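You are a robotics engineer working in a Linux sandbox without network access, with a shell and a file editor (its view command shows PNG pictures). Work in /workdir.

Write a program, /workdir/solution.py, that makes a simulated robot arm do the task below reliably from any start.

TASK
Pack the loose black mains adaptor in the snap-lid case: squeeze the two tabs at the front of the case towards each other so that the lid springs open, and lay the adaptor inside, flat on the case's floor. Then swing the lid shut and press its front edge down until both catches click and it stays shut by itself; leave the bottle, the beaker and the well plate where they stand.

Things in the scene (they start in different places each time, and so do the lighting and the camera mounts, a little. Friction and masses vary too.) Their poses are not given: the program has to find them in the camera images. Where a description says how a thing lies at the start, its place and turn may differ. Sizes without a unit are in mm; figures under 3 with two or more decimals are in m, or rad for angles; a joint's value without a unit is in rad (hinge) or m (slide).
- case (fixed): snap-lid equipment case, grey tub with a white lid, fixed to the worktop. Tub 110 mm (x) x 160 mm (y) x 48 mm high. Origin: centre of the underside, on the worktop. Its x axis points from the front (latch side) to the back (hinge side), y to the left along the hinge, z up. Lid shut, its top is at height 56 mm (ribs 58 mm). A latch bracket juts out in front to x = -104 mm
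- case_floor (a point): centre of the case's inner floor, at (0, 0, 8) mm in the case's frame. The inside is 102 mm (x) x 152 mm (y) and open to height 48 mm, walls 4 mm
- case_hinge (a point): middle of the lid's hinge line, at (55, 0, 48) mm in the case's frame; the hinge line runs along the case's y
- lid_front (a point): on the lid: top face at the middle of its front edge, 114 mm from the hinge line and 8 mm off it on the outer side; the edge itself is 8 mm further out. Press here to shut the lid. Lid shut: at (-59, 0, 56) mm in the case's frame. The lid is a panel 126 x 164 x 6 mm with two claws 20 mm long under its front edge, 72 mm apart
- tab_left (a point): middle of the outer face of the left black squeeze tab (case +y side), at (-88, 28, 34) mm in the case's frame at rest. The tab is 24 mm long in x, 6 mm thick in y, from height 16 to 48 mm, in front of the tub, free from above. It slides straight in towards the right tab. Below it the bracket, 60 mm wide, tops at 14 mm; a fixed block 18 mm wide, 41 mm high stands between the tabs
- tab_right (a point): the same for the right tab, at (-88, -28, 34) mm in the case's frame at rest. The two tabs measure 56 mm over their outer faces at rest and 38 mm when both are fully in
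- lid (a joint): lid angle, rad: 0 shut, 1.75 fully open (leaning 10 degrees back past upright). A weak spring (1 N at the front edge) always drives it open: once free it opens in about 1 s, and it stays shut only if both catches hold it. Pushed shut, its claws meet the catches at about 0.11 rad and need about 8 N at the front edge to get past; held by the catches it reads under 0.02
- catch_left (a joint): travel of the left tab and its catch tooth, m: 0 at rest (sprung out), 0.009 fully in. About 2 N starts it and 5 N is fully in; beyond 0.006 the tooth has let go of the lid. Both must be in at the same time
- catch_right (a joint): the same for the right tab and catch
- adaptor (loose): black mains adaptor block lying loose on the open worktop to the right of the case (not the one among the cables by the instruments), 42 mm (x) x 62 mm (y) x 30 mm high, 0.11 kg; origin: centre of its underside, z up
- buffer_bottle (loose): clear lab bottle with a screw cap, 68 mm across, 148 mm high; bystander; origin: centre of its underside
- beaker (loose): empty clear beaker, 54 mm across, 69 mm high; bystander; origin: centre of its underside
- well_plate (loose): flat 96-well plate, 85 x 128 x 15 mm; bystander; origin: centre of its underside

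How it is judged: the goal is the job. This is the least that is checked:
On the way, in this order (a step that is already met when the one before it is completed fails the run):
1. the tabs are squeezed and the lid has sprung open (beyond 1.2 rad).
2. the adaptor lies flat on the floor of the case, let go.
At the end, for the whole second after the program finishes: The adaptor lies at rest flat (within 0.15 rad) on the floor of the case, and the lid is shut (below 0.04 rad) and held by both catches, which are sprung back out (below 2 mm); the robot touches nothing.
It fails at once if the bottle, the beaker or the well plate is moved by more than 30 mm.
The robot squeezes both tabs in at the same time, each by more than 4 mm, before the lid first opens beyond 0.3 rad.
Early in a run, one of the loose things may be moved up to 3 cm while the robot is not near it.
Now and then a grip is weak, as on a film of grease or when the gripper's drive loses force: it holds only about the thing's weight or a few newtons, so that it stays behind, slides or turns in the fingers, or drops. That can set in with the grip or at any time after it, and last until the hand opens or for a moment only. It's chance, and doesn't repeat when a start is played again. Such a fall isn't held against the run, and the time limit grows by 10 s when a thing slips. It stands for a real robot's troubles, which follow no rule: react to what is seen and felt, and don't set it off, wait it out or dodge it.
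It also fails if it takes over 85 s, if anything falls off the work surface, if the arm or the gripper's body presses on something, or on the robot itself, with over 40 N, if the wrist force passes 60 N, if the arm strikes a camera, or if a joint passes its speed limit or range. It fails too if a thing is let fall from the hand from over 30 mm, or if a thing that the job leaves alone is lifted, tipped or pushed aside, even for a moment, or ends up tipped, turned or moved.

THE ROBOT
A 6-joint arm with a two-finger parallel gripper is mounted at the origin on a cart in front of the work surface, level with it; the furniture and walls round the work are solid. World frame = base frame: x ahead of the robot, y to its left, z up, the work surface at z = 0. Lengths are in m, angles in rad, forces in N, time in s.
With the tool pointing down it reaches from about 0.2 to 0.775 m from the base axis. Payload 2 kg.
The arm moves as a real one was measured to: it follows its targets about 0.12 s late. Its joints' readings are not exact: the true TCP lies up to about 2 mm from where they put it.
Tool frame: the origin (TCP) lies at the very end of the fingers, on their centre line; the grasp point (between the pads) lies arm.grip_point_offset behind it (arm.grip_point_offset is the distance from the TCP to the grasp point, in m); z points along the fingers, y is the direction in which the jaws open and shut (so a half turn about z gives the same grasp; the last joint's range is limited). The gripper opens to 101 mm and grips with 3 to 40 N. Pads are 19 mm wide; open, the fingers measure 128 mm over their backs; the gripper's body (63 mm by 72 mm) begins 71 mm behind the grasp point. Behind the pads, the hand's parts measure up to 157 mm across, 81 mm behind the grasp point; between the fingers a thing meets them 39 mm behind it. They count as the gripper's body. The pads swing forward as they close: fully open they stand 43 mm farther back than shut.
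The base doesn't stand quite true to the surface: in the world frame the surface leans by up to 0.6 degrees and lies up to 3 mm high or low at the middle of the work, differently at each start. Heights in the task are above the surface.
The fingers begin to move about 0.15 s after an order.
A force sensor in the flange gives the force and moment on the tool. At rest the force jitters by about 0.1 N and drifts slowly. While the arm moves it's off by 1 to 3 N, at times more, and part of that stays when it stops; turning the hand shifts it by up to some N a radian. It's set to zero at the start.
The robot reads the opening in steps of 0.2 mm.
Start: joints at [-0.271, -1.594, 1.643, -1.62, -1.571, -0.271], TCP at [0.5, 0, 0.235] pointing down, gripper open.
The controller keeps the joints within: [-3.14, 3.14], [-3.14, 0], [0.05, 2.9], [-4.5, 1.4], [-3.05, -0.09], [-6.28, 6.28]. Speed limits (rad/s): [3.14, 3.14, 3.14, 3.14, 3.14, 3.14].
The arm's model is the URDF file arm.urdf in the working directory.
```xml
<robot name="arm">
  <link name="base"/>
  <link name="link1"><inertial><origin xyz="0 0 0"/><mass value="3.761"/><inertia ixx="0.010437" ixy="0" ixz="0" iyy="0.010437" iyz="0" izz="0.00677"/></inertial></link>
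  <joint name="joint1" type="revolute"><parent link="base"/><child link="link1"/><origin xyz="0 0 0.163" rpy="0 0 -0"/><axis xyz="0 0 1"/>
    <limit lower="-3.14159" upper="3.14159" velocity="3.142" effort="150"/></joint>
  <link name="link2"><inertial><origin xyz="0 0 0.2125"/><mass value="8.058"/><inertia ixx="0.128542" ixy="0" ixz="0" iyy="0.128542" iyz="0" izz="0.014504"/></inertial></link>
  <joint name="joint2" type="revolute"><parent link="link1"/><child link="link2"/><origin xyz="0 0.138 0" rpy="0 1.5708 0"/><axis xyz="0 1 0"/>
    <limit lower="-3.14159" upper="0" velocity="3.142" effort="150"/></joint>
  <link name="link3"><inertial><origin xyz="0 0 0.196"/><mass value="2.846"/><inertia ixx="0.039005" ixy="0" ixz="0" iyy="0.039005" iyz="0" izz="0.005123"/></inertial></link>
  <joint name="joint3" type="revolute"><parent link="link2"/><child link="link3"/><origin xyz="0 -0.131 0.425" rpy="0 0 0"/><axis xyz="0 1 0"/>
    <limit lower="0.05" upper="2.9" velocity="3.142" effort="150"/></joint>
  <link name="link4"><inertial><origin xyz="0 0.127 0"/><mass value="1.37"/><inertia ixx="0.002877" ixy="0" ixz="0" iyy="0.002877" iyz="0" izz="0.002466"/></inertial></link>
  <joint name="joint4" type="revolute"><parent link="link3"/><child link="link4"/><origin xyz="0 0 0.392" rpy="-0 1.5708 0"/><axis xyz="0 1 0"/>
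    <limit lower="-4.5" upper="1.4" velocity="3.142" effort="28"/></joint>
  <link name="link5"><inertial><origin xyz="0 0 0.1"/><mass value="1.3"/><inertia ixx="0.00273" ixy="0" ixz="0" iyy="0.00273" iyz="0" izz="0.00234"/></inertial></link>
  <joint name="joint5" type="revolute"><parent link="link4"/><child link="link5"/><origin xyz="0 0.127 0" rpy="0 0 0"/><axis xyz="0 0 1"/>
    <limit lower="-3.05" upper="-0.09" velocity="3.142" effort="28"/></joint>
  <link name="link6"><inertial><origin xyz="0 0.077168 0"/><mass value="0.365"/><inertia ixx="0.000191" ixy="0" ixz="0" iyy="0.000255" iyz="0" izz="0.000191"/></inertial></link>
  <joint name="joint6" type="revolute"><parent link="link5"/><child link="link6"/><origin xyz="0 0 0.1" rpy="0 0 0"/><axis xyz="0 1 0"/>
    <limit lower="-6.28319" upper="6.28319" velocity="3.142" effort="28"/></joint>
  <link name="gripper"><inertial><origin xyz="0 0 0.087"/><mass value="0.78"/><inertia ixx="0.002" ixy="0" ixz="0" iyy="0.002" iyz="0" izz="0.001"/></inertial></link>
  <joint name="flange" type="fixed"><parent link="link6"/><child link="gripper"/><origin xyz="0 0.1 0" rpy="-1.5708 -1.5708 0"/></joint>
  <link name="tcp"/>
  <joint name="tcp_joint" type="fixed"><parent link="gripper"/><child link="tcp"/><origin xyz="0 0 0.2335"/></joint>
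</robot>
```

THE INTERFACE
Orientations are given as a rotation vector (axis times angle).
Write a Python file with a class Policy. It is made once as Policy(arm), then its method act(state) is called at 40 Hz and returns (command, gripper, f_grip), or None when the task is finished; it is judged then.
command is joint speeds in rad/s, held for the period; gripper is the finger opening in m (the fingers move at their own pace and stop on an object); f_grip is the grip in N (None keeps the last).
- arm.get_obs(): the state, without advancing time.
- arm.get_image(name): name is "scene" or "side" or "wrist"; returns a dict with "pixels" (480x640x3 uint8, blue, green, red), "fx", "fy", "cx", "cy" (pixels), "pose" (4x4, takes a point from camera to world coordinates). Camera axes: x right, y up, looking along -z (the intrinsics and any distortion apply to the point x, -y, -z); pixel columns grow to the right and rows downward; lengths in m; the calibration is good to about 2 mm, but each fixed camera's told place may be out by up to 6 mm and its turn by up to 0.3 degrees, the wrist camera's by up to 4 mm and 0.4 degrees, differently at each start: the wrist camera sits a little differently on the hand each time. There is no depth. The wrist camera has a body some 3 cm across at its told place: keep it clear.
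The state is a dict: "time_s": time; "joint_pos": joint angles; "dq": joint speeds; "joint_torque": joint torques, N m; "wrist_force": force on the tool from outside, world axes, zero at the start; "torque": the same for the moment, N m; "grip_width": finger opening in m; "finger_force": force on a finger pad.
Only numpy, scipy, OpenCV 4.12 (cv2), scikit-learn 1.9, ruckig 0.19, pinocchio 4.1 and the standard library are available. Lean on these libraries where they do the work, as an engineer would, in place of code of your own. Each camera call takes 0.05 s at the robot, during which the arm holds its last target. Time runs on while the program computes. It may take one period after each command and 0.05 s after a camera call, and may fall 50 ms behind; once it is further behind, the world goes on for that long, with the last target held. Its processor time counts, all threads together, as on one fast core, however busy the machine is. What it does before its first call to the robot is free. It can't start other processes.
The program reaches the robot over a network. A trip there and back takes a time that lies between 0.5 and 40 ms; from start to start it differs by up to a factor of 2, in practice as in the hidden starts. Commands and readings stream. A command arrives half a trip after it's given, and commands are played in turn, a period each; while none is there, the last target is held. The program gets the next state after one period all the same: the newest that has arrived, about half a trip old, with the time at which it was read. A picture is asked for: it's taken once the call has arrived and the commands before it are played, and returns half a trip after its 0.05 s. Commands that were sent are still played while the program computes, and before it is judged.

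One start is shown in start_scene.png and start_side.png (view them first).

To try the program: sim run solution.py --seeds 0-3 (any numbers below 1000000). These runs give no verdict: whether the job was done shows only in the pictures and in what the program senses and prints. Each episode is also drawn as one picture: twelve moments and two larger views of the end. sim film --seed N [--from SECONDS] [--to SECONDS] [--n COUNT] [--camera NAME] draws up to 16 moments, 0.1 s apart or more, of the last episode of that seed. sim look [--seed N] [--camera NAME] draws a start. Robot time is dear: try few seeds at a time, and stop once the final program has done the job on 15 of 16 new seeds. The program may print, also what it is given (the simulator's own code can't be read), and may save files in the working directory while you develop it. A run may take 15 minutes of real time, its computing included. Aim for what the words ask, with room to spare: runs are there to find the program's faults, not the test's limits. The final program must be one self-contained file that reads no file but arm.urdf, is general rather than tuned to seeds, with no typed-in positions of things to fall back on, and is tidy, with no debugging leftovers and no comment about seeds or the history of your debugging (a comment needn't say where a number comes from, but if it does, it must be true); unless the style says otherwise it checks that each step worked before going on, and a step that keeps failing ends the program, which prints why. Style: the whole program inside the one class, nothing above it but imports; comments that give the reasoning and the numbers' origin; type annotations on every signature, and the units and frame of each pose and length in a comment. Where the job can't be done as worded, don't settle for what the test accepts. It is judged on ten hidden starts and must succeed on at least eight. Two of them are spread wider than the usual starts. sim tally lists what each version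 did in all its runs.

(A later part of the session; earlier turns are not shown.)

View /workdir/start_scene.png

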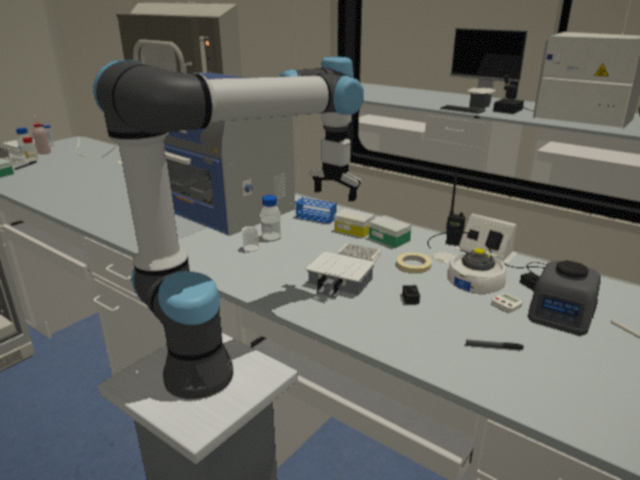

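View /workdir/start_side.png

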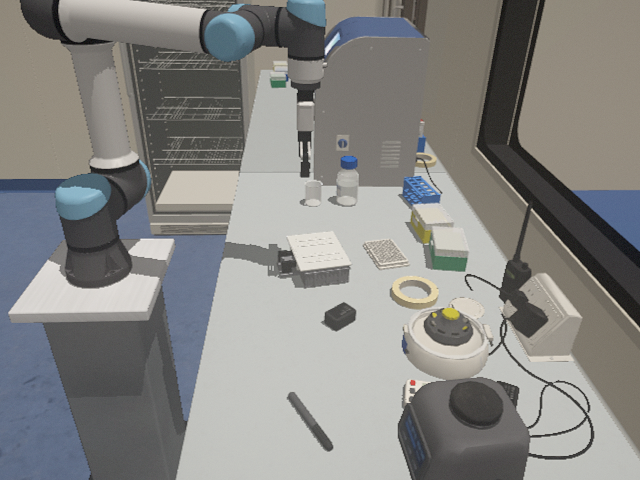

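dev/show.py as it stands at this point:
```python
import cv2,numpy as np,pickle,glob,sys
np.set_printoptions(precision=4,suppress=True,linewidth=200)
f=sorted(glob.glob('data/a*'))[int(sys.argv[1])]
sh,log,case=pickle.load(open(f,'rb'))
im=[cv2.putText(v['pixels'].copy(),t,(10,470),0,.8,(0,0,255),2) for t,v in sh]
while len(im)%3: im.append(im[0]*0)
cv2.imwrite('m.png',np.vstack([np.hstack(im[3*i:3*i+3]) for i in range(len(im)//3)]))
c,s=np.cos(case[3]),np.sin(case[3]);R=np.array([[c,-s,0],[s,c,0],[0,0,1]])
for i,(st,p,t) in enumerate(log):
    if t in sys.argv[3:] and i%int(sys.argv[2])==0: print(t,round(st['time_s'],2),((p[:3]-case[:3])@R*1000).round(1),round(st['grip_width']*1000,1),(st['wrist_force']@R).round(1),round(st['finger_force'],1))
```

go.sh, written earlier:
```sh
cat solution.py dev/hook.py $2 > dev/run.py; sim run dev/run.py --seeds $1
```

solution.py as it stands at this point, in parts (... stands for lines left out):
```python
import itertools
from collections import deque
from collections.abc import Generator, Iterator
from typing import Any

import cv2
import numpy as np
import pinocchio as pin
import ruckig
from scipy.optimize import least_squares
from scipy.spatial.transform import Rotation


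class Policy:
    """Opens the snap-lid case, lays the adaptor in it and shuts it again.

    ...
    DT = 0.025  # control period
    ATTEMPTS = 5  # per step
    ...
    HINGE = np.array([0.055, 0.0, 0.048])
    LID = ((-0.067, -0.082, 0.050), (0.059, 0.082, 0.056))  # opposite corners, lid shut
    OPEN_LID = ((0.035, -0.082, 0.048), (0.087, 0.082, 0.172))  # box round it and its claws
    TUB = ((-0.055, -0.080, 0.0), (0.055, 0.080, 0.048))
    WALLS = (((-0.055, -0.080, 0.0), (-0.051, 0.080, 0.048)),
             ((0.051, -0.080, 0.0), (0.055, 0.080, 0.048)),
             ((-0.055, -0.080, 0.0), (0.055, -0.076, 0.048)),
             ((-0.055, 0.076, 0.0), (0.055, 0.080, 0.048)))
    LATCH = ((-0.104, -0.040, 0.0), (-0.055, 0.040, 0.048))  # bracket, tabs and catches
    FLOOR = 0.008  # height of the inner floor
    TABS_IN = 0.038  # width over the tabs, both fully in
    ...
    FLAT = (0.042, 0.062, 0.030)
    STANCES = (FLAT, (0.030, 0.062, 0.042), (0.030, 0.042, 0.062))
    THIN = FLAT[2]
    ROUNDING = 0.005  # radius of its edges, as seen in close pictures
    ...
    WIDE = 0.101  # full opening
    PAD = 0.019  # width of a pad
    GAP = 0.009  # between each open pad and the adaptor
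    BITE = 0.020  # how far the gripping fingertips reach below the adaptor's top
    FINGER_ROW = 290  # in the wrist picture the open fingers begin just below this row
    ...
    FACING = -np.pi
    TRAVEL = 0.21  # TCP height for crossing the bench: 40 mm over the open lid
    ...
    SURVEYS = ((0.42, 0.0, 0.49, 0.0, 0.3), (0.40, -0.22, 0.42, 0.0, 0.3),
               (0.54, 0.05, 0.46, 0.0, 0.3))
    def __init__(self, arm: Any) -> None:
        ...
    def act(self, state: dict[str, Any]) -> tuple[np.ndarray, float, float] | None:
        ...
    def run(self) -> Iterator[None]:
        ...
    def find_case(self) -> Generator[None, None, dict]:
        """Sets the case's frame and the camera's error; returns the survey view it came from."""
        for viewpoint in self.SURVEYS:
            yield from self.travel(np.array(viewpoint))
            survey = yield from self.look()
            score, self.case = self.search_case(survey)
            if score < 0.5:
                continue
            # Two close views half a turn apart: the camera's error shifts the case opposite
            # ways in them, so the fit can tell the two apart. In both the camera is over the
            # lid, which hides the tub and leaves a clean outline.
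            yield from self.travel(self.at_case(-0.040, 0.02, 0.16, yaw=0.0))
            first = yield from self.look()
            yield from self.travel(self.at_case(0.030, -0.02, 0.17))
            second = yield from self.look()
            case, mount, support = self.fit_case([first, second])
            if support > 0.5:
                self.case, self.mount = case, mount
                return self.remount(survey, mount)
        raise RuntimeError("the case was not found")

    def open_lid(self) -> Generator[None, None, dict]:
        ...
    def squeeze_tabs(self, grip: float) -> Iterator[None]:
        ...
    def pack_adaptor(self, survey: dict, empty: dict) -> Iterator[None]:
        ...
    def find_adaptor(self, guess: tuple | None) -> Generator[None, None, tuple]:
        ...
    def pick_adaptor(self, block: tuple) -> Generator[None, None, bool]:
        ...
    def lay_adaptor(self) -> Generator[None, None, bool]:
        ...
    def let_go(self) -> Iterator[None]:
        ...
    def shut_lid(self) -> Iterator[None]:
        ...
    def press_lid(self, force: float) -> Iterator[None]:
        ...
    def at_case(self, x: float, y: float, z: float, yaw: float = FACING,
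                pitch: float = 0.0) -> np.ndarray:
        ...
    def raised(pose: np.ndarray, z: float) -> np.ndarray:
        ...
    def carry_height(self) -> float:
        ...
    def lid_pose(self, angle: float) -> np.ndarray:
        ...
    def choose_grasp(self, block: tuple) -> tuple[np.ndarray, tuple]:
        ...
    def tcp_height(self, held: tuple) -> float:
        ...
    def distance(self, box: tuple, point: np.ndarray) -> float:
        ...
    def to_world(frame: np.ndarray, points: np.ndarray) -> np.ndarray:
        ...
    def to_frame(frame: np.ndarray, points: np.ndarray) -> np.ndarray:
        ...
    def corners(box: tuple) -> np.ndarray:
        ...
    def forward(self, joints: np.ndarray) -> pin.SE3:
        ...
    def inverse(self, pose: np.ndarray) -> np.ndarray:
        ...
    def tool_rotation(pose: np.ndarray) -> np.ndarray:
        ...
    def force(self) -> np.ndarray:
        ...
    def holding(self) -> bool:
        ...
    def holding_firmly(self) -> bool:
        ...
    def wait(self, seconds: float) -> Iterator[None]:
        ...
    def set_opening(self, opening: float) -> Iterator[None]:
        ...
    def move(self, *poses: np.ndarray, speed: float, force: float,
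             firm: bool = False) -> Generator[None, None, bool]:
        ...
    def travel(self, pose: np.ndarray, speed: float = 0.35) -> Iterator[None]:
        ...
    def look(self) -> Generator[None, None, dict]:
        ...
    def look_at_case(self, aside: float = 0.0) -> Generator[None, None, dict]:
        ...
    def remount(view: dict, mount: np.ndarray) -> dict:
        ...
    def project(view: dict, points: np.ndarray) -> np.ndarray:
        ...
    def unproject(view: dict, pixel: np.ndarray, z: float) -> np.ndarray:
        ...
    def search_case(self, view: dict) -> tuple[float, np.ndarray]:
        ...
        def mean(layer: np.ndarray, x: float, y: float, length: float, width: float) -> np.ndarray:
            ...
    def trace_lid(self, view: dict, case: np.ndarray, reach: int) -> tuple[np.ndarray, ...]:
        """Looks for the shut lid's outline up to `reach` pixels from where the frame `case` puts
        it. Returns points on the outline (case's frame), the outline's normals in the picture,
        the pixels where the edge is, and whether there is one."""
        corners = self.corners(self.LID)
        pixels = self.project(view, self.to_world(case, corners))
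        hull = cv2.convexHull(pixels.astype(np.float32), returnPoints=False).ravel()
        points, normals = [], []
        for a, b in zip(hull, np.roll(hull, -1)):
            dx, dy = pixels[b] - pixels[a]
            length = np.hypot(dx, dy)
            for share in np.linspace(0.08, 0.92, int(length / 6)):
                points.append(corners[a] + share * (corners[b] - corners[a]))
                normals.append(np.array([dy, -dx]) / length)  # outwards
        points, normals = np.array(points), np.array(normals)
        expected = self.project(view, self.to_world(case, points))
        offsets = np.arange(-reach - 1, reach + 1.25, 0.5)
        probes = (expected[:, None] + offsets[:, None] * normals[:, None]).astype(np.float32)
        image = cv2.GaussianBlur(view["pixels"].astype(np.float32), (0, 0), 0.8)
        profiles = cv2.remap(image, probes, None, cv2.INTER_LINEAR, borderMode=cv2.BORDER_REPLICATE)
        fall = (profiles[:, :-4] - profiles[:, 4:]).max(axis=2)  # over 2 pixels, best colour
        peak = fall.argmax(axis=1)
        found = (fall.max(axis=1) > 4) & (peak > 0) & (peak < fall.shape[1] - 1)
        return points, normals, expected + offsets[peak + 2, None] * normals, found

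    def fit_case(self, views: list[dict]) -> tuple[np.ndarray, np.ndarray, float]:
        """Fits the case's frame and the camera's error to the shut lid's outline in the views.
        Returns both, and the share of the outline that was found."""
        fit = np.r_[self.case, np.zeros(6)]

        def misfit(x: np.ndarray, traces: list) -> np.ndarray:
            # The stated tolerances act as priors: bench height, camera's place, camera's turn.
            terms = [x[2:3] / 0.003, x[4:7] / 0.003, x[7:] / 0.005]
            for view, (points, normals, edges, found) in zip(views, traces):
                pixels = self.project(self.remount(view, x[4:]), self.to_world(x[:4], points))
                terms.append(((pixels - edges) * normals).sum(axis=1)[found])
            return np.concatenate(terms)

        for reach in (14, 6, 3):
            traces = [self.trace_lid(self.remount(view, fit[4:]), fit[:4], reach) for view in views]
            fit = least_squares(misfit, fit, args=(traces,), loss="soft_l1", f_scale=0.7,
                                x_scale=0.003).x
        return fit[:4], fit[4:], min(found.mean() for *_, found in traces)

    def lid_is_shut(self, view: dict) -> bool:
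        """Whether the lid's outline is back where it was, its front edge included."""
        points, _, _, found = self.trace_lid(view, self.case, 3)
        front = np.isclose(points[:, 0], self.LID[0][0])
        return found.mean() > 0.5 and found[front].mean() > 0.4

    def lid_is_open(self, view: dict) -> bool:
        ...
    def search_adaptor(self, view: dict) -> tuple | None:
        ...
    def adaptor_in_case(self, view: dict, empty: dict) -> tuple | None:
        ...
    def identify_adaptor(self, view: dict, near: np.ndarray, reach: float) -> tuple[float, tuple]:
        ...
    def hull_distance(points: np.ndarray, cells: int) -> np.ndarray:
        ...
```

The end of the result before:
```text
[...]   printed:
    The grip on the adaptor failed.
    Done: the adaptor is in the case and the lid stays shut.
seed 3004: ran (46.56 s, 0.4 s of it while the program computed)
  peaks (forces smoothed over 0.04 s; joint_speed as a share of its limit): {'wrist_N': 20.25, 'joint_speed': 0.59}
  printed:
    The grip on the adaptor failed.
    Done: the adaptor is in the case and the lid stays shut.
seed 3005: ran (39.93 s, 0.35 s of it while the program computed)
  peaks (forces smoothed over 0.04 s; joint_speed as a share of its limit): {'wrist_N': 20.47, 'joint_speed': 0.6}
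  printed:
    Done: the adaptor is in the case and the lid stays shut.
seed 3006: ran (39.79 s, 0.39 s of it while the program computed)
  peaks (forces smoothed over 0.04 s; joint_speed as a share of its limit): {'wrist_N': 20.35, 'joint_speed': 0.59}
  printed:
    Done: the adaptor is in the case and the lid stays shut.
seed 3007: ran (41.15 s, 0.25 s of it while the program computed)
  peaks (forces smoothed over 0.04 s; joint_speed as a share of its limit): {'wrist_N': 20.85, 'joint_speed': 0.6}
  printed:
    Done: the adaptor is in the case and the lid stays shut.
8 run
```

```bash
cd /workdir; sim run solution.py --seeds 3008-3015 | grep -v drawn; python3 - <<'E'
import cv2,glob,numpy as np
ims=[]
for s in range(3000,3016):
    im=cv2.imread(sorted(glob.glob(f'pics/film_*_{s}.png'))[-1])[675:]
    ims.append(cv2.putText(cv2.resize(np.hstack([im[:330,130:480],im[60:390,780:1080]]),None,fx=.75,fy=.75,interpolation=cv2.INTER_AREA),str(s),(5,20),0,.6,(0,0,255),2))
cv2.imwrite('m.png',np.vstack([np.hstack(ims[4*i:4*i+4]) for i in range(4)]))
E
```

View /workdir/m.png

```text
seed 3008: ran (40.16 s, 0.51 s of it while the program computed)
  peaks (forces smoothed over 0.04 s; joint_speed as a share of its limit): {'wrist_N': 20.91, 'joint_speed': 0.6}
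  printed:
    Done: the adaptor is in the case and the lid stays shut.
seed 3009: ran (40.51 s, 0.33 s of it while the program computed)
  peaks (forces smoothed over 0.04 s; joint_speed as a share of its limit): {'wrist_N': 19.9, 'joint_speed': 0.59}
  printed:
    Done: the adaptor is in the case and the lid stays shut.
seed 3010: ran (41.07 s, 0.29 s of it while the program computed)
  peaks (forces smoothed over 0.04 s; joint_speed as a share of its limit): {'wrist_N': 20.56, 'joint_speed': 0.59}
  printed:
    Done: the adaptor is in the case and the lid stays shut.
seed 3011: ran (49.23 s, 0.12 s of it while the program computed)
  peaks (forces smoothed over 0.04 s; joint_speed as a share of its limit): {'wrist_N': 8.26, 'joint_speed': 0.6}
  printed:
    The lid did not open.
    The lid did not open.
    The lid did not open.
    The lid did not open.
    The lid did not open.
    Giving up: the lid does not open
seed 3012: ran (40.32 s, 0.18 s of it while the program computed)
  peaks (forces smoothed over 0.04 s; joint_speed as a share of its limit): {'wrist_N': 20.59, 'joint_speed': 0.6}
  printed:
    Done: the adaptor is in the case and the lid stays shut.
seed 3013: ran (40.61 s, 0.43 s of it while the program computed)
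  peaks (forces smoothed over 0.04 s; joint_speed as a share of its limit): {'wrist_N': 20.46, 'joint_speed': 0.6}
  printed:
    Done: the adaptor is in the case and the lid stays shut.
seed 3014: ran (39.68 s, 0.3 s of it while the program computed)
  peaks (forces smoothed over 0.04 s; joint_speed as a share of its limit): {'wrist_N': 20.85, 'joint_speed': 0.61}
  printed:
    Done: the adaptor is in the case and the lid stays shut.
seed 3015: ran (39.97 s, 0.37 s of it while the program computed)
  peaks (forces smoothed over 0.04 s; joint_speed as a share of its limit): {'wrist_N': 20.73, 'joint_speed': 0.59}
  printed:
    Done: the adaptor is in the case and the lid stays shut.
8 run
```

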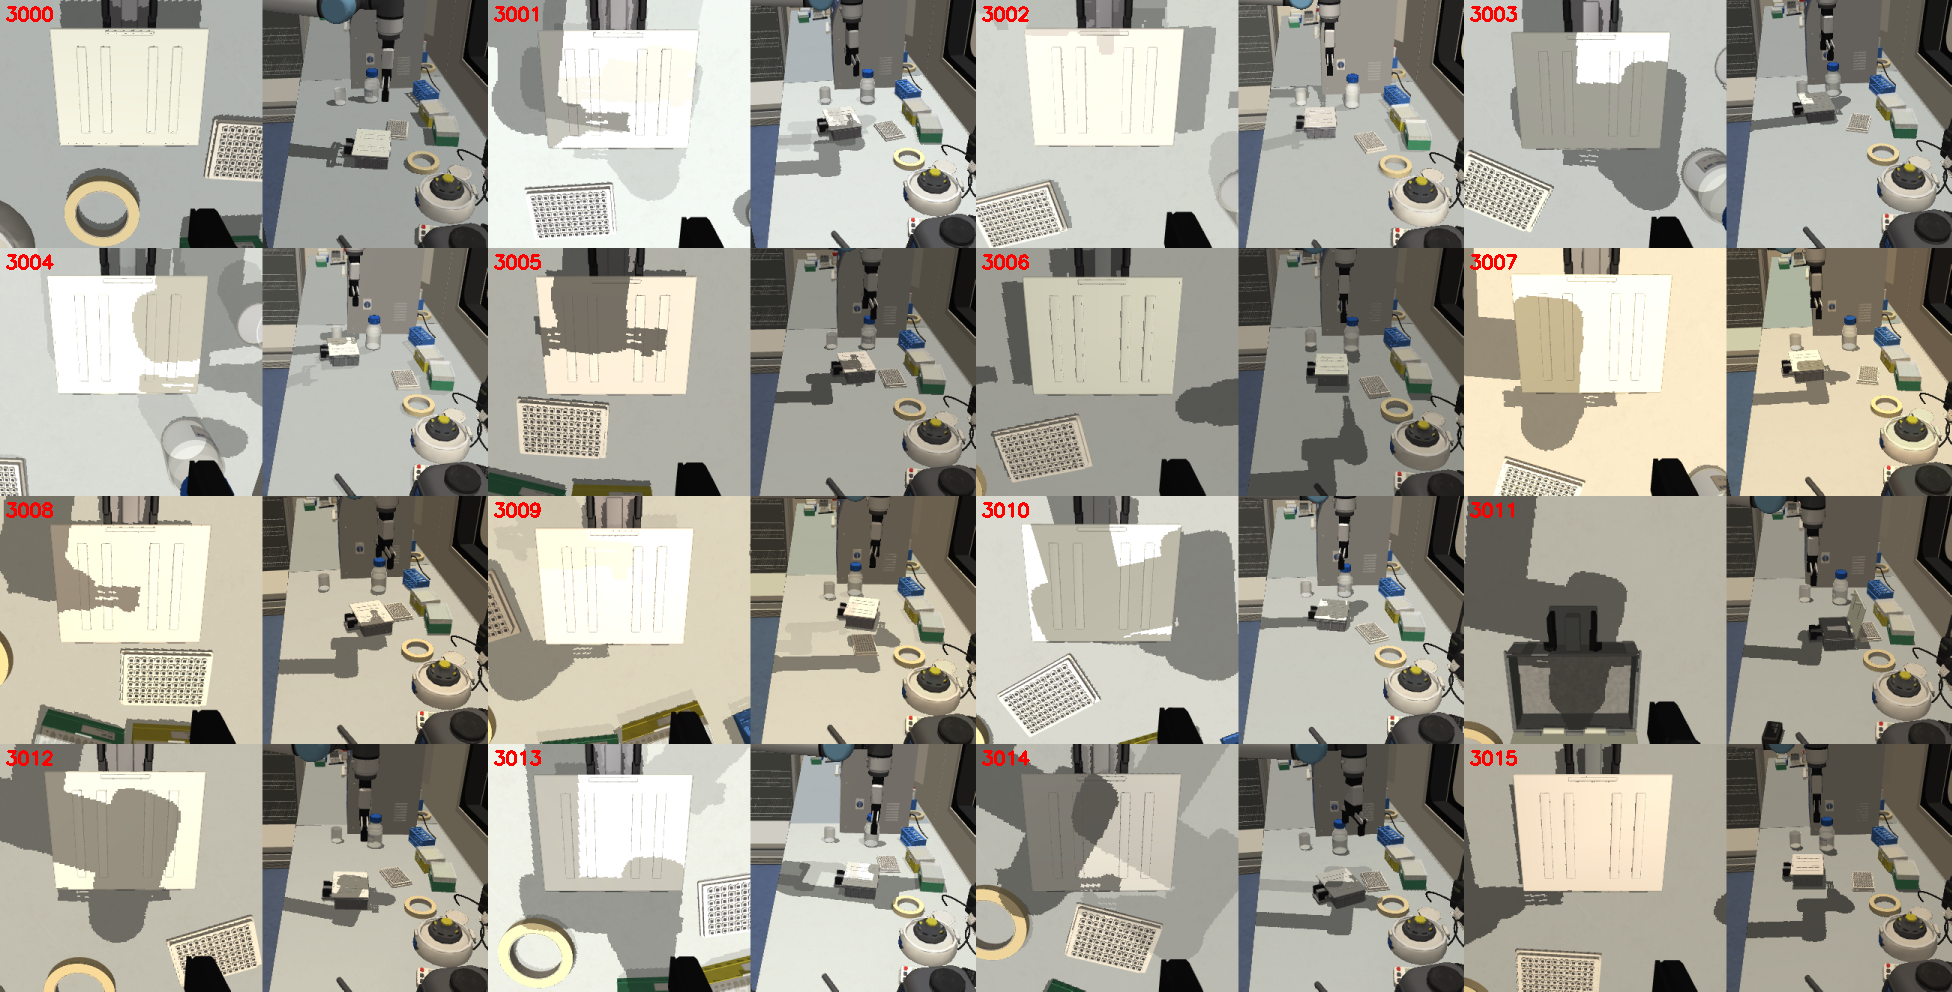

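```bash
cd /workdir; sim film --seed 3011 --from 12.6 --to 14.1 --n 6 --camera wrist; cp pics/$(ls -t pics | head -1) m.png
```

View /workdir/m.png

```text
picture: /workdir/pics/part_1_3011.png
```

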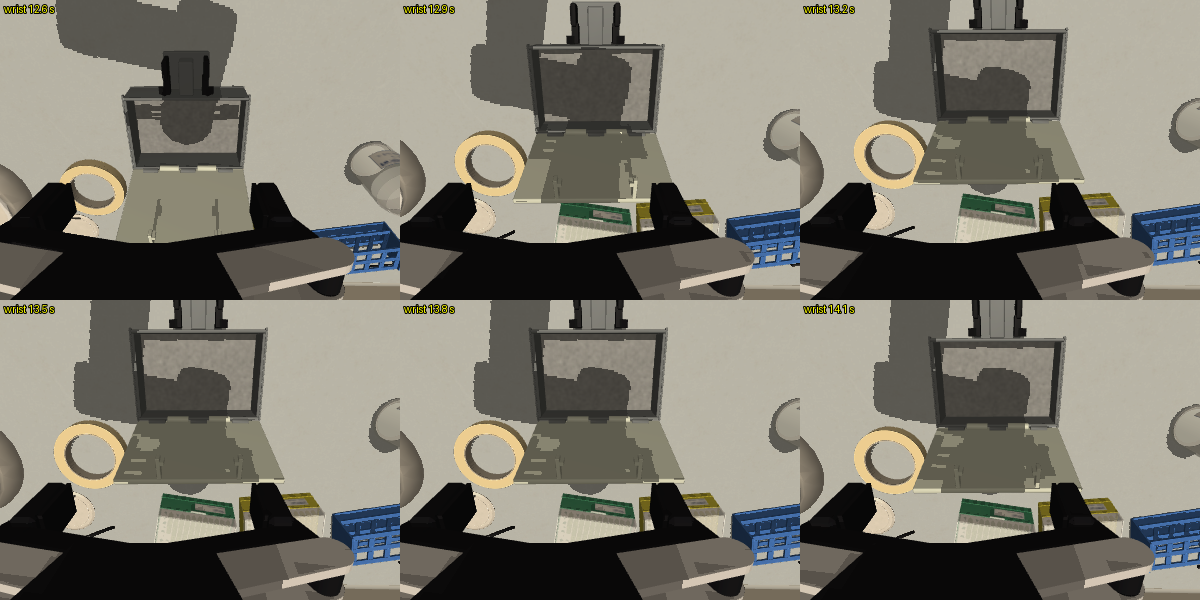

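```bash
cd /workdir; cat > dev/cut.py <<'E'

B3=Policy
class Policy(B3):
    def lid_is_open(p,v):
        pts,_,_,fo=p.trace_lid(v,p.case,3); fr=np.isclose(pts[:,0],p.LID[0][0])
        wall=np.linspace((0.051,-0.07,0.028),(0.051,0.07,0.028),40); c,r=p.project(v,p.to_world(p.case,wall)).round().astype(int).T
        gr=cv2.cvtColor(v['pixels'],6); print(fo.mean(),fo[fr].mean(),gr[r,c],np.median(gr[:290]))
        raise RuntimeError('cut')
E
sh dev/go.sh 3011 dev/cut.py; python3 dev/show.py -1 4
```

View /workdir/m.png

```text
seed 3011: ran (15.12 s, 0.12 s of it while the program computed)
  peaks (forces smoothed over 0.04 s; joint_speed as a share of its limit): {'wrist_N': 8.26, 'joint_speed': 0.6}
  printed:
    search (1.0, array([0.6413, 0.0449, 0.    , 0.04  ]))
    fit (array([ 0.638 ,  0.042 , -0.0004,  0.0251]), array([ 0.0021, -0.0011, -0.    ,  0.0035,  0.0003,  0.0003]), np.float64(0.5782312925170068))
    0.007874015748031496 0.0 [ 52  53  58  58  55  54  57  77 118 121 118 120 115 120 117 112  58  58  60  56  55  58  55  60 111 117 118 117 120 118 136 221 170 122 119 121 120 120 122 123] 203.0
    Giving up: cut
    data/a1799221541840.pkl
seed 3011 drawn, picture: /workdir/pics/film_51_3011.png
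1 run
```

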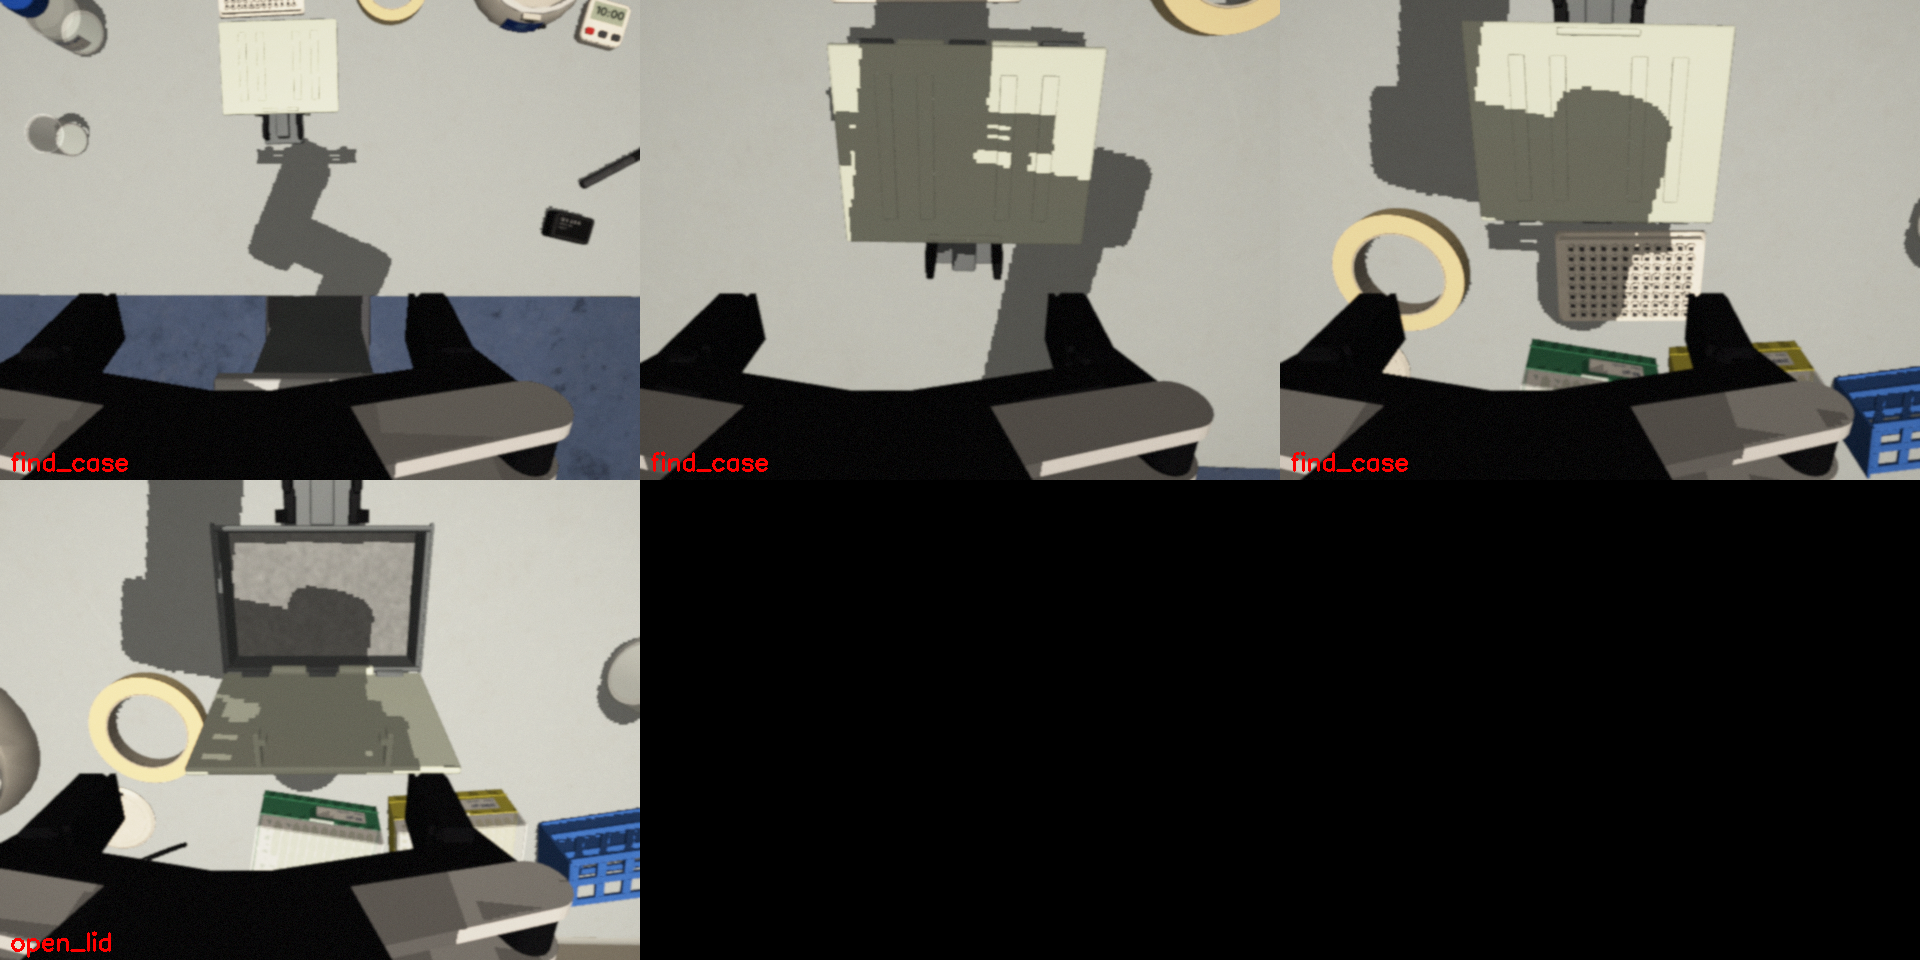

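```bash
cd /workdir; cp solution.py dev/sol_v4.py; python3 - <<'E'
s=open('solution.py').read()
def rep(a,b):
    global s
    assert s.count(a)==1,a
    s=s.replace(a,b)
def between(a,b,new):
    global s
    i=s.index(a);j=s.index(b,i) if b else len(s);s=s[:i]+new+s[j:]
rep("        points, normals = [], []\n","        points, normals, sides = [], [], []\n")
rep('''        points, normals = np.array(points), np.array(normals)
''','''                sides.append(a)
        points, normals, sides = np.array(points), np.array(normals), np.array(sides)
''')
rep("offsets = np.arange(-reach - 1, reach + 1.25, 0.5)","offsets = np.arange(-reach - 4, reach + 4.25, 0.5)")
between("        fall = (profiles","    def fit_case",'''        step = profiles[:, :-4] - profiles[:, 4:]  # over 2 pixels, in each colour
        offsets = offsets[2:-2]
        # The lid is the brighter side unless it alone is in shadow, so the reverse counts half.
        # Each side votes as one line: a shadow's edge is stronger, but seldom as long and straight.
        votes = np.maximum(np.clip(step.max(axis=2) / 10, 0, 1),
                           np.clip(-step.min(axis=2) / 10, 0, 1) / 2)
        strength = np.abs(step).max(axis=2)
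        for side in np.unique(sides):
            tally = gaussian_filter1d(votes[sides == side].mean(axis=0), 2.0)
            line = offsets[np.argmax(tally * (np.abs(offsets) <= reach))]
            strength[np.ix_(sides == side, np.abs(offsets - line) > 2.5)] = 0.0
        # An edge is a true peak within that band, not the flank of one outside it.
        peak, rows = np.clip(strength.argmax(axis=1), 1, len(offsets) - 2), np.arange(len(points))
        found = ((strength[rows, peak] > 4) & (strength[rows, peak - 1] > 0)
                 & (strength[rows, peak + 1] > 0))
        return points, normals, expected + offsets[peak, None] * normals, found

''')
rep("from scipy.optimize","from scipy.ndimage import gaussian_filter1d\nfrom scipy.optimize")
open('solution.py','w').write(s)
E
cat > dev/t7.py <<'E'
import sys,pickle,glob,cv2,numpy as np,time
exec(open('solution.py').read()); old={}; exec(open('dev/sol_v4.py').read(),old)
np.set_printoptions(precision=1,suppress=True,linewidth=200)
p=Policy(None);q=old['Policy'](None);rng=np.random.default_rng(0);ims=[]
for f in sorted(glob.glob('data/a*'))[1:]:
    sh,log,c0=pickle.load(open(f,'rb')); _,c=p.search_case(sh[0][1]); V=[sh[1][1],sh[2][1]]
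    p.case=q.case=c; a,m,su=p.fit_case(V); b,m0,su0=q.fit_case(V); sp=[]
    for k in range(6):
        p.case=c+rng.uniform(-1,1,4)*[.003,.003,0,.015]; sp.append(abs(p.fit_case(V)[0]-a))
    p.case=a;o=[]
    for t,v in sh:
        if t in('open_lid','shut_lid'):
            v={**v,'pose':v['pose']@np.linalg.inv(p.remount({'pose':np.eye(4)},m0)['pose'])}; v=p.remount(v,m)
            pts,_,_,fo=p.trace_lid(v,a,3); fr=np.isclose(pts[:,0],p.LID[0][0]); o.append(f'{t} {fo.mean():.2f} {fo[fr].mean():.2f} open={p.lid_is_open(v)} shut={p.lid_is_shut(v)}')
    print(f[-10:-4],(a-b)*1e3,'spread',np.max(sp,0)*1e3,f'{su0:.2f}->{su:.2f}',*o)
for v in V:
    v=p.remount(v,m);im=v['pixels'].copy();pts,n,e,fo=p.trace_lid(v,a,3);im=cv2.resize(im[:300,150:500],None,fx=2.5,fy=2.5)
    for x in p.project(v,p.to_world(a,pts)): cv2.circle(im,((x-[149.5,-.5])*2.5).astype(int),2,(0,0,255),-1)
    ims.append(im)
cv2.imwrite('m.png',np.hstack(ims))
E
python3 dev/t7.py
```

View /workdir/m.png

```text
792151 [ 0.   0.  -0.  -0.1] spread [0.  0.  0.  0.3] 0.94->0.99 open_lid 0.55 0.18 open=True shut=False shut_lid 0.99 1.00 open=False shut=True
806674 [-0.1  0.   0.   0.4] spread [0.  0.  0.1 0.3] 0.92->0.98 open_lid 0.60 0.18 open=True shut=False shut_lid 1.00 1.00 open=False shut=True
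310852 [-0.  -0.   0.   0.9] spread [0.  0.  0.1 0.3] 0.84->0.89 open_lid 0.69 0.21 open=True shut=False
365772 [-0.  -0.   0.1  0.4] spread [0.  0.  0.  0.5] 0.75->0.93 open_lid 0.61 0.18 open=True shut=False shut_lid 0.98 1.00 open=False shut=True
366274 [ 0.  -0.   0.1  0.2] spread [0.  0.  0.  0.3] 0.81->0.91 open_lid 0.60 0.24 open=True shut=False shut_lid 1.00 1.00 open=False shut=True
371757 [-0.1  0.  -0.  -1.1] spread [0.  0.  0.1 0.9] 0.80->0.95 open_lid 0.48 0.21 open=True shut=False shut_lid 1.00 1.00 open=False shut=True
417113 [-0.1  0.   0.1  1.4] spread [0.  0.  0.  0.6] 0.85->0.90 open_lid 0.62 0.26 open=True shut=False shut_lid 0.86 0.92 open=False shut=True
496741 [-0.   0.  -0.2  0.4] spread [0.  0.  0.1 0.6] 0.94->0.93 open_lid 0.68 0.22 open=True shut=False shut_lid 0.93 0.95 open=False shut=True
786938 [-0.  -0.   0.1  1.1] spread [0.  0.  0.  0.5] 0.84->0.90 open_lid 0.69 0.18 open=True shut=False shut_lid 0.94 1.00 open=False shut=True
992925 [-0.1  0.1  0.1 -0.3] spread [0.  0.  0.  0.2] 0.78->0.90 open_lid 0.77 0.26 open=True shut=False shut_lid 0.83 1.00 open=False shut=True
121077 [ 0.  -0.1  0.2  0.5] spread [0.  0.  0.  0.4] 0.93->0.99 open_lid 0.79 0.55 open=False shut=True
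263089 [-0.1 -0.  -0.   0.5] spread [0.  0.  0.  0.1] 0.86->0.97 open_lid 0.62 0.18 open=True shut=False
047059 [ 0.  -0.   0.2  0.9] spread [0.  0.  0.1 0.4] 0.93->0.98 open_lid 0.78 0.55 open=False shut=True shut_lid 1.00 1.00 open=False shut=True
135209 [-0.  -0.  -0.   0.3] spread [0.  0.  0.  0.3] 0.85->0.97 open_lid 0.62 0.18 open=True shut=False shut_lid 0.96 1.00 open=False shut=True
731547 [ 0.   0.   0.  -0.4] spread [0.  0.  0.  0.8] 0.83->0.91 open_lid 0.59 0.13 open=True shut=False
541840 [-3.7 -0.1  0.3  1. ] spread [9.1 0.2 0.6 1.1] 0.58->0.91 open_lid 0.57 0.13 open=True shut=False
```

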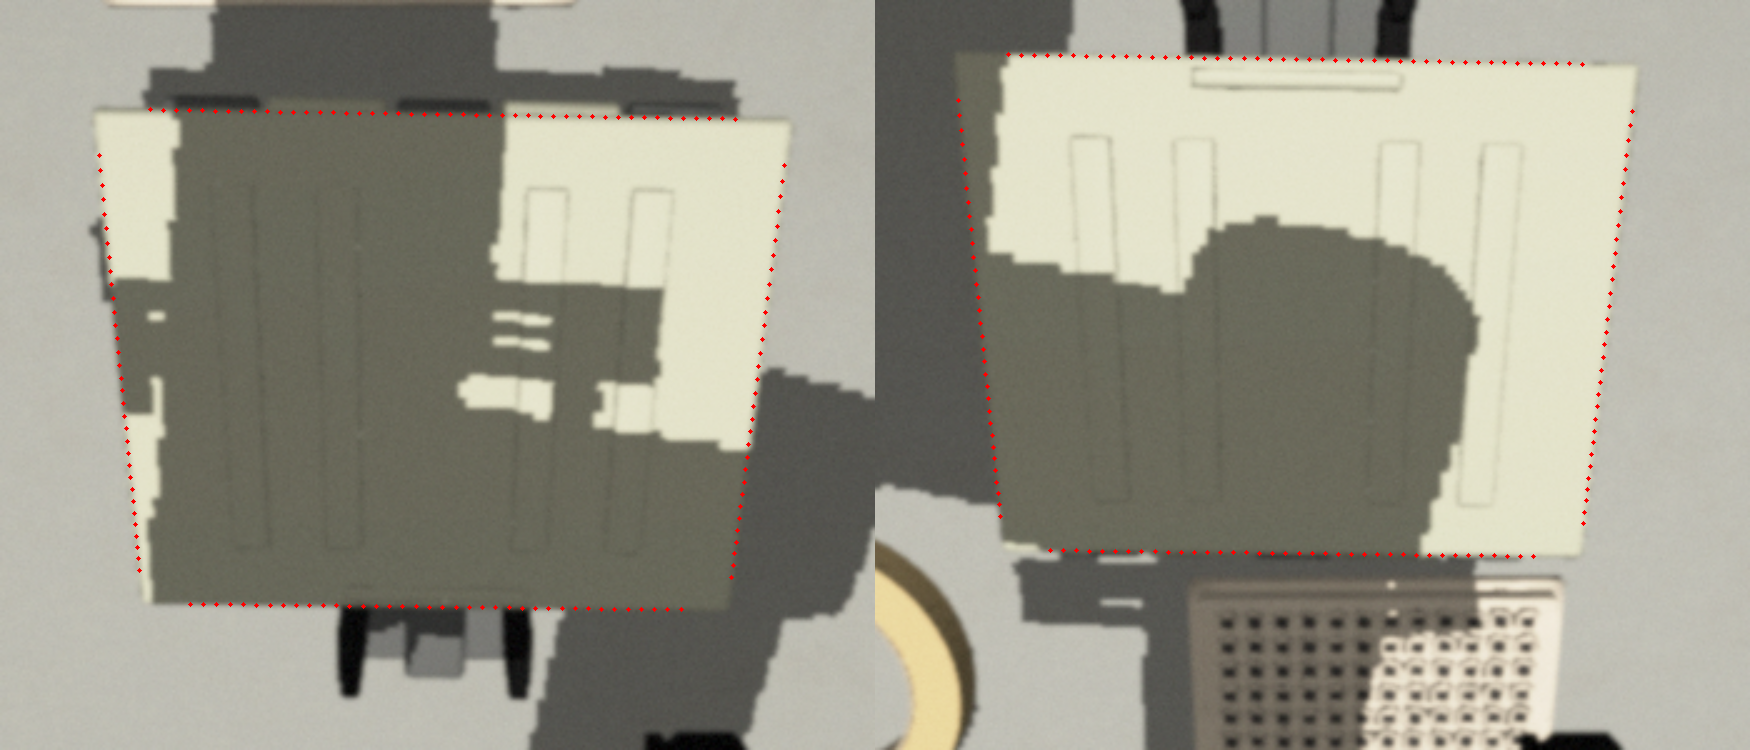

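```bash
cd /workdir; python3 - <<'E'
s=open('solution.py').read()
def rep(a,b):
    global s
    assert s.count(a)==1,a
    s=s.replace(a,b)
def between(a,b,new):
    global s
    i=s.index(a);j=s.index(b,i) if b else len(s);s=s[:i]+new+s[j:]
rep("        points, normals, sides = [], [], []\n","        points, normals = [], []\n")
rep('''                sides.append(a)
        points, normals, sides = np.array(points), np.array(normals), np.array(sides)
''','''        points, normals = np.array(points), np.array(normals)
''')
rep("the pixels where the edge is, and whether there is one.","the pixels where the edge is, and its sign: 1 if brighter inside, -1 if darker, 0 if none.")
rep('''darker, 0 if none."""''','''darker, 0 if none.
        """''')
between("        # The lid is the brighter side","    def fit_case",'''        # The lid is the brighter side unless it alone is in shadow, so the reverse counts half.
        # The whole outline votes on one shift: a stray edge may be stronger, but fits one side.
        votes = np.maximum(np.clip(step.max(axis=2) / 10, 0, 1),
                           np.clip(-step.min(axis=2) / 10, 0, 1) / 2)
        votes = gaussian_filter1d(votes, 2.0, axis=1)
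        shifts = np.array(list(itertools.product(range(-reach, reach + 1), repeat=2)))
        moves = shifts @ normals.T  # how far each shift takes each point along its normal
        columns = np.clip(np.searchsorted(offsets, moves), 0, len(offsets) - 1)
        rows = np.arange(len(points))
        move = moves[votes[rows, columns].sum(axis=1).argmax()]
        # An edge is a true peak within 3 pixels of that, not the flank of one farther off.
        strength = np.abs(step).max(axis=2) * (np.abs(offsets - move[:, None]) <= 3)
        peak = np.clip(strength.argmax(axis=1), 1, len(offsets) - 2)
        found = ((strength[rows, peak] > 4) & (strength[rows, peak - 1] > 0)
                 & (strength[rows, peak + 1] > 0))
        signs = found * np.where(step[rows, peak].max(axis=1) > 4, 1, -1)
        return points, normals, expected + offsets[peak, None] * normals, signs

''')
rep("for view, (points, normals, edges, found) in","for view, (points, normals, edges, signs) in")
rep(".sum(axis=1)[found])",".sum(axis=1)[signs != 0])")
rep("min(found.mean() for *_, found in traces)","min(np.mean(signs != 0) for *_, signs in traces)")
rep("for reach in (14, 6, 3):","for reach in (14, 6, 3, 2):")
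rep("support > 0.5","support > 0.7")
between("        points, _, _, found = self.trace_lid","    def lid_is_open",'''        points, _, _, signs = self.trace_lid(view, self.case, 2)
        front = np.isclose(points[:, 0], self.LID[0][0])
        # The open tub has nearly the same outline, but ends 12 mm short and is darker inside.
        return (np.mean(signs != 0) > 0.65 and np.mean(signs[front] != 0) > 0.6
                and np.mean(signs > 0) > 0.35)

''')
open('solution.py','w').write(s)
t=open('dev/t7.py').read()
t=t.replace("p.trace_lid(v,a,3); fr","p.trace_lid(v,a,2); fr").replace("{fo.mean():.2f} {fo[fr].mean():.2f}","{(fo!=0).mean():.2f} {(fo[fr]!=0).mean():.2f} {(fo>0).mean():.2f}").replace("[.003,.003,0,.015]","[.005,.005,0,.025]").replace("range(6)","range(12)").replace("    for t,v in sh:","    o.append([bool(p.lid_is_shut(p.remount(v,m))) for v in V])\n    for t,v in sh:")
open('dev/t7.py','w').write(t)
E
python3 dev/t7.py;  awk 'length>100{print FNR}' solution.py
```

```text
792151 [ 0.  -0.   0.  -0.1] spread [0.  0.  0.  0.3] 0.94->0.99 [True, True] open_lid 0.52 0.05 0.13 open=True shut=False shut_lid 0.99 1.00 0.98 open=False shut=True
806674 [-0.1 -0.   0.   0.4] spread [0.  0.  0.1 0.2] 0.92->0.97 [True, True] open_lid 0.58 0.11 0.13 open=True shut=False shut_lid 0.99 0.97 0.95 open=False shut=True
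310852 [ 0.1 -0.   0.3  1.5] spread [0.  0.  0.1 0.5] 0.84->0.88 [True, True] open_lid 0.49 0.03 0.15 open=True shut=False
365772 [-0.  -0.1  0.1  0.9] spread [0.  0.  0.  0.3] 0.75->0.91 [True, True] open_lid 0.54 0.05 0.10 open=True shut=False shut_lid 0.96 1.00 0.84 open=False shut=True
366274 [ 0.  -0.   0.1 -0.1] spread [0.  0.  0.  0.4] 0.81->0.92 [True, True] open_lid 0.51 0.05 0.11 open=True shut=False shut_lid 1.00 1.00 0.98 open=False shut=True
371757 [-0.1  0.  -0.1  0.3] spread [0.  0.  0.1 0.9] 0.80->1.00 [True, True] open_lid 0.50 0.08 0.13 open=True shut=False shut_lid 1.00 1.00 0.99 open=False shut=True
417113 [0.  0.1 0.2 5.6] spread [0.1 0.  0.1 0.9] 0.85->0.95 [True, True] open_lid 0.57 0.08 0.08 open=True shut=False shut_lid 0.97 0.95 0.77 open=False shut=True
496741 [ 1.   0.1 -0.8 -2.3] spread [1.  1.6 3.  3.5] 0.94->0.72 [True, True] open_lid 0.50 0.11 0.18 open=True shut=False shut_lid 0.96 0.97 0.89 open=False shut=True
786938 [ 0.1 -0.   0.4  1.8] spread [0.1 0.  0.1 0.9] 0.84->0.88 [True, True] open_lid 0.49 0.03 0.15 open=True shut=False shut_lid 0.99 1.00 0.89 open=False shut=True
992925 [-0.   0.1  0.1 -0.7] spread [0.  0.  0.1 0.6] 0.78->0.83 [True, True] open_lid 0.49 0.03 0.12 open=True shut=False shut_lid 0.91 1.00 0.66 open=False shut=True
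121077 [ 0.  -0.1  0.2  0.7] spread [0.  0.  0.  0.2] 0.93->0.99 [True, True] open_lid 0.64 0.34 0.06 open=True shut=False
263089 [-0.  -0.1 -0.   0.1] spread [0.  0.  0.  0.5] 0.86->0.97 [True, True] open_lid 0.50 0.03 0.10 open=True shut=False
047059 [ 0.  -0.1  0.1  0.7] spread [0.  0.  0.1 0.5] 0.93->0.99 [True, True] open_lid 0.61 0.34 0.03 open=True shut=False shut_lid 1.00 1.00 0.93 open=False shut=True
135209 [-0.  -0.1 -0.  -0.1] spread [0.1 0.  0.  0.4] 0.85->0.98 [True, True] open_lid 0.52 0.05 0.10 open=True shut=False shut_lid 0.97 1.00 0.82 open=False shut=True
731547 [0.  0.  0.  0.7] spread [0.  0.  0.  0.4] 0.83->0.93 [True, True] open_lid 0.55 0.00 0.06 open=True shut=False
541840 [-3.7 -0.   0.4  1.1] spread [3.7 0.1 0.3 0.5] 0.58->0.86 [True, True] open_lid 0.51 0.03 0.00 open=True shut=False
```

```bash
cd /workdir; python3 - <<'E'
s=open('solution.py').read()
def between(a,b,new):
    global s
    i=s.index(a);j=s.index(b,i) if b else len(s);s=s[:i]+new+s[j:]
s=s.replace("votes on one shift: a stray edge may be stronger, but fits one side.","votes together: a stray edge may be stronger, but fits one side only.")
between("        shifts = np.array(list(","        rows = np.arange(len(points))",'''        # It may shift, grow and turn; `moves` is how far that takes each point along its normal.
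        arms = expected - expected.mean(axis=0)
        lever = arms[:, 0] * normals[:, 1] - arms[:, 1] * normals[:, 0]
        modes = np.c_[normals, np.ones(len(points)), lever / np.abs(lever).max()]
        shift, slight = range(-reach, reach + 1), np.linspace(-0.3, 0.3, 5) * reach
        moves = np.array(list(itertools.product(shift, shift, slight, slight))) @ modes.T
        columns = np.clip(2 * (moves - offsets[0]) + 0.5, 0, len(offsets) - 1).astype(int)
''')
open('solution.py','w').write(s)
E
sed -i 's/range(12)/range(8)/' dev/t7.py; time python3 dev/t7.py;  awk 'length>100{print FNR}' solution.py
```

```text
792151 [ 0.  -0.   0.  -0.1] spread [0.  0.  0.  0.1] 0.94->0.99 [True, True] open_lid 0.48 0.00 0.30 open=True shut=False shut_lid 0.99 1.00 0.98 open=False shut=True
806674 [-0.1 -0.   0.   0.6] spread [0.  0.  0.1 0.6] 0.92->0.98 [True, True] open_lid 0.72 0.11 0.15 open=True shut=False shut_lid 1.00 1.00 0.96 open=False shut=True
310852 [-0.  -0.   0.   0.6] spread [0.  0.  0.1 0.5] 0.84->0.88 [True, True] open_lid 0.72 0.05 0.14 open=True shut=False
365772 [-0.  -0.1  0.1  0.6] spread [0.  0.  0.  0.1] 0.75->0.93 [True, True] open_lid 0.65 0.05 0.10 open=True shut=False shut_lid 0.97 1.00 0.85 open=False shut=True
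366274 [ 0.  -0.   0.1  0. ] spread [0.  0.  0.  0.2] 0.81->0.92 [True, True] open_lid 0.72 0.08 0.10 open=True shut=False shut_lid 1.00 1.00 0.98 open=False shut=True
371757 [-0.1  0.  -0.1  0. ] spread [0.  0.  0.1 0.6] 0.80->1.00 [True, True] open_lid 0.56 0.05 0.13 open=True shut=False shut_lid 1.00 1.00 0.99 open=False shut=True
417113 [0.  0.1 0.1 4. ] spread [0.  0.  0.  1.2] 0.85->0.96 [True, True] open_lid 0.71 0.08 0.12 open=True shut=False shut_lid 0.89 0.97 0.79 open=False shut=True
496741 [-0.   0.  -0.1  0.9] spread [0.  0.  0.1 0.9] 0.94->0.93 [True, True] open_lid 0.72 0.08 0.18 open=True shut=False shut_lid 0.93 0.95 0.90 open=False shut=True
786938 [ 0.  -0.   0.1  0.8] spread [0.  0.  0.  0.3] 0.84->0.91 [True, True] open_lid 0.71 0.03 0.14 open=True shut=False shut_lid 0.98 1.00 0.89 open=False shut=True
992925 [-0.1  0.1  0.1 -0.6] spread [0.  0.  0.  0.1] 0.78->0.91 [True, True] open_lid 0.69 0.03 0.12 open=True shut=False shut_lid 0.87 1.00 0.66 open=False shut=True
121077 [ 0.  -0.1  0.2  0.6] spread [0.  0.  0.1 0.2] 0.93->0.99 [True, True] open_lid 0.82 0.39 0.14 open=True shut=False
263089 [-0.  -0.  -0.   0.3] spread [0.  0.  0.  0.2] 0.86->0.97 [True, True] open_lid 0.68 0.05 0.10 open=True shut=False
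047059 [ 0.  -0.   0.1  0.4] spread [0.  0.  0.1 0.2] 0.93->0.99 [True, True] open_lid 0.81 0.39 0.14 open=True shut=False shut_lid 1.00 1.00 0.93 open=False shut=True
135209 [-0.  -0.  -0.   0.2] spread [0.  0.  0.  0.3] 0.85->0.98 [True, True] open_lid 0.69 0.08 0.10 open=True shut=False shut_lid 0.95 1.00 0.82 open=False shut=True
731547 [0.1 0.  0.  0.6] spread [0.  0.  0.  0.6] 0.83->0.92 [True, True] open_lid 0.69 0.03 0.10 open=True shut=False
541840 [-3.7 -0.   0.3  0.9] spread [9.1 0.2 0.6 0.9] 0.58->0.88 [True, True] open_lid 0.69 0.03 0.09 open=True shut=False

real	1m20.222s
user	3m53.789s
sys	0m10.025s
```

```bash
cd /workdir; python3 - <<'E'
s=open('solution.py').read()
def rep(a,b):
    global s
    assert s.count(a)==1,a
    s=s.replace(a,b)
rep('''        shift, slight = range(-reach, reach + 1), np.linspace(-0.3, 0.3, 5) * reach
        moves = np.array(list(itertools.product(shift, shift, slight, slight))) @ modes.T
''','''        shift = np.linspace(-reach, reach, min(2 * reach + 1, 25))
        slight = np.linspace(-1, 1, 5) * min(0.3 * reach, 4.0)
        amounts = np.array(list(itertools.product(shift, shift, slight, slight)))
        moves = np.einsum("am,pm->ap", amounts, modes)
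''')
rep("        for reach in (14, 6, 3, 2):","        for reach in (24, 6, 3, 2):  # 24 pixels are 15 mm: the survey's and the camera's errors")
open('solution.py','w').write(s)
E
time python3 dev/t7.py | cut -c1-200;  awk 'length>100{print FNR}' solution.py
```

```text
792151 [ 0.  -0.   0.  -0.1] spread [0.  0.  0.  0.2] 0.94->0.99 [True, True] open_lid 0.48 0.00 0.30 open=True shut=False shut_lid 0.99 1.00 0.98 open=False shut=True
806674 [-0.1 -0.   0.   0.4] spread [0.  0.  0.1 0.4] 0.92->0.98 [True, True] open_lid 0.72 0.11 0.15 open=True shut=False shut_lid 1.00 1.00 0.96 open=False shut=True
310852 [-0.  -0.   0.   0.7] spread [0.  0.  0.1 0.4] 0.84->0.88 [True, True] open_lid 0.72 0.05 0.14 open=True shut=False
365772 [-0.  -0.   0.1  0.6] spread [0.  0.  0.  0.2] 0.75->0.93 [True, True] open_lid 0.66 0.05 0.10 open=True shut=False shut_lid 0.97 1.00 0.85 open=False shut=True
366274 [ 0.  -0.   0.1 -0. ] spread [0.  0.  0.  0.2] 0.81->0.93 [True, True] open_lid 0.72 0.08 0.10 open=True shut=False shut_lid 1.00 1.00 0.98 open=False shut=True
371757 [-0.1  0.  -0.1  0.3] spread [0.  0.  0.1 0.9] 0.80->1.00 [True, True] open_lid 0.56 0.05 0.13 open=True shut=False shut_lid 0.99 1.00 0.99 open=False shut=True
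417113 [-0.   0.1  0.1  4.7] spread [0.  0.  0.  2.3] 0.85->0.96 [True, True] open_lid 0.71 0.08 0.12 open=True shut=False shut_lid 0.90 0.97 0.78 open=False shut=True
496741 [-0.   0.  -0.1  0.7] spread [0.  0.  0.1 0.5] 0.94->0.94 [True, True] open_lid 0.72 0.08 0.18 open=True shut=False shut_lid 0.93 0.95 0.90 open=False shut=True
786938 [-0.  -0.   0.1  0.6] spread [0.  0.  0.  0.2] 0.84->0.89 [True, True] open_lid 0.70 0.00 0.14 open=True shut=False shut_lid 0.97 1.00 0.90 open=False shut=True
992925 [-0.1  0.1  0.1 -0.7] spread [0.  0.  0.  0.2] 0.78->0.91 [True, True] open_lid 0.69 0.03 0.12 open=True shut=False shut_lid 0.88 1.00 0.66 open=False shut=True
121077 [ 0.  -0.1  0.2  0.6] spread [0.  0.  0.  0.2] 0.93->0.99 [True, True] open_lid 0.82 0.39 0.14 open=True shut=False
263089 [-0.  -0.  -0.   0.3] spread [0.  0.  0.  0.2] 0.86->0.97 [True, True] open_lid 0.68 0.05 0.10 open=True shut=False
047059 [ 0.  -0.   0.2  0.8] spread [0.  0.  0.1 0.5] 0.93->0.99 [True, True] open_lid 0.81 0.39 0.14 open=True shut=False shut_lid 1.00 1.00 0.93 open=False shut=True
135209 [-0.  -0.1 -0.   0.1] spread [0.  0.  0.  0.4] 0.85->0.98 [True, True] open_lid 0.69 0.08 0.10 open=True shut=False shut_lid 0.95 1.00 0.82 open=False shut=True
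731547 [0.1 0.  0.1 1.1] spread [0.  0.  0.  0.8] 0.83->0.93 [True, True] open_lid 0.69 0.03 0.10 open=True shut=False
541840 [-3.7 -0.   0.4  0.8] spread [0.  0.  0.  0.6] 0.58->0.87 [True, True] open_lid 0.69 0.03 0.09 open=True shut=False

real	1m27.264s
user	1m20.135s
sys	0m6.459s
```

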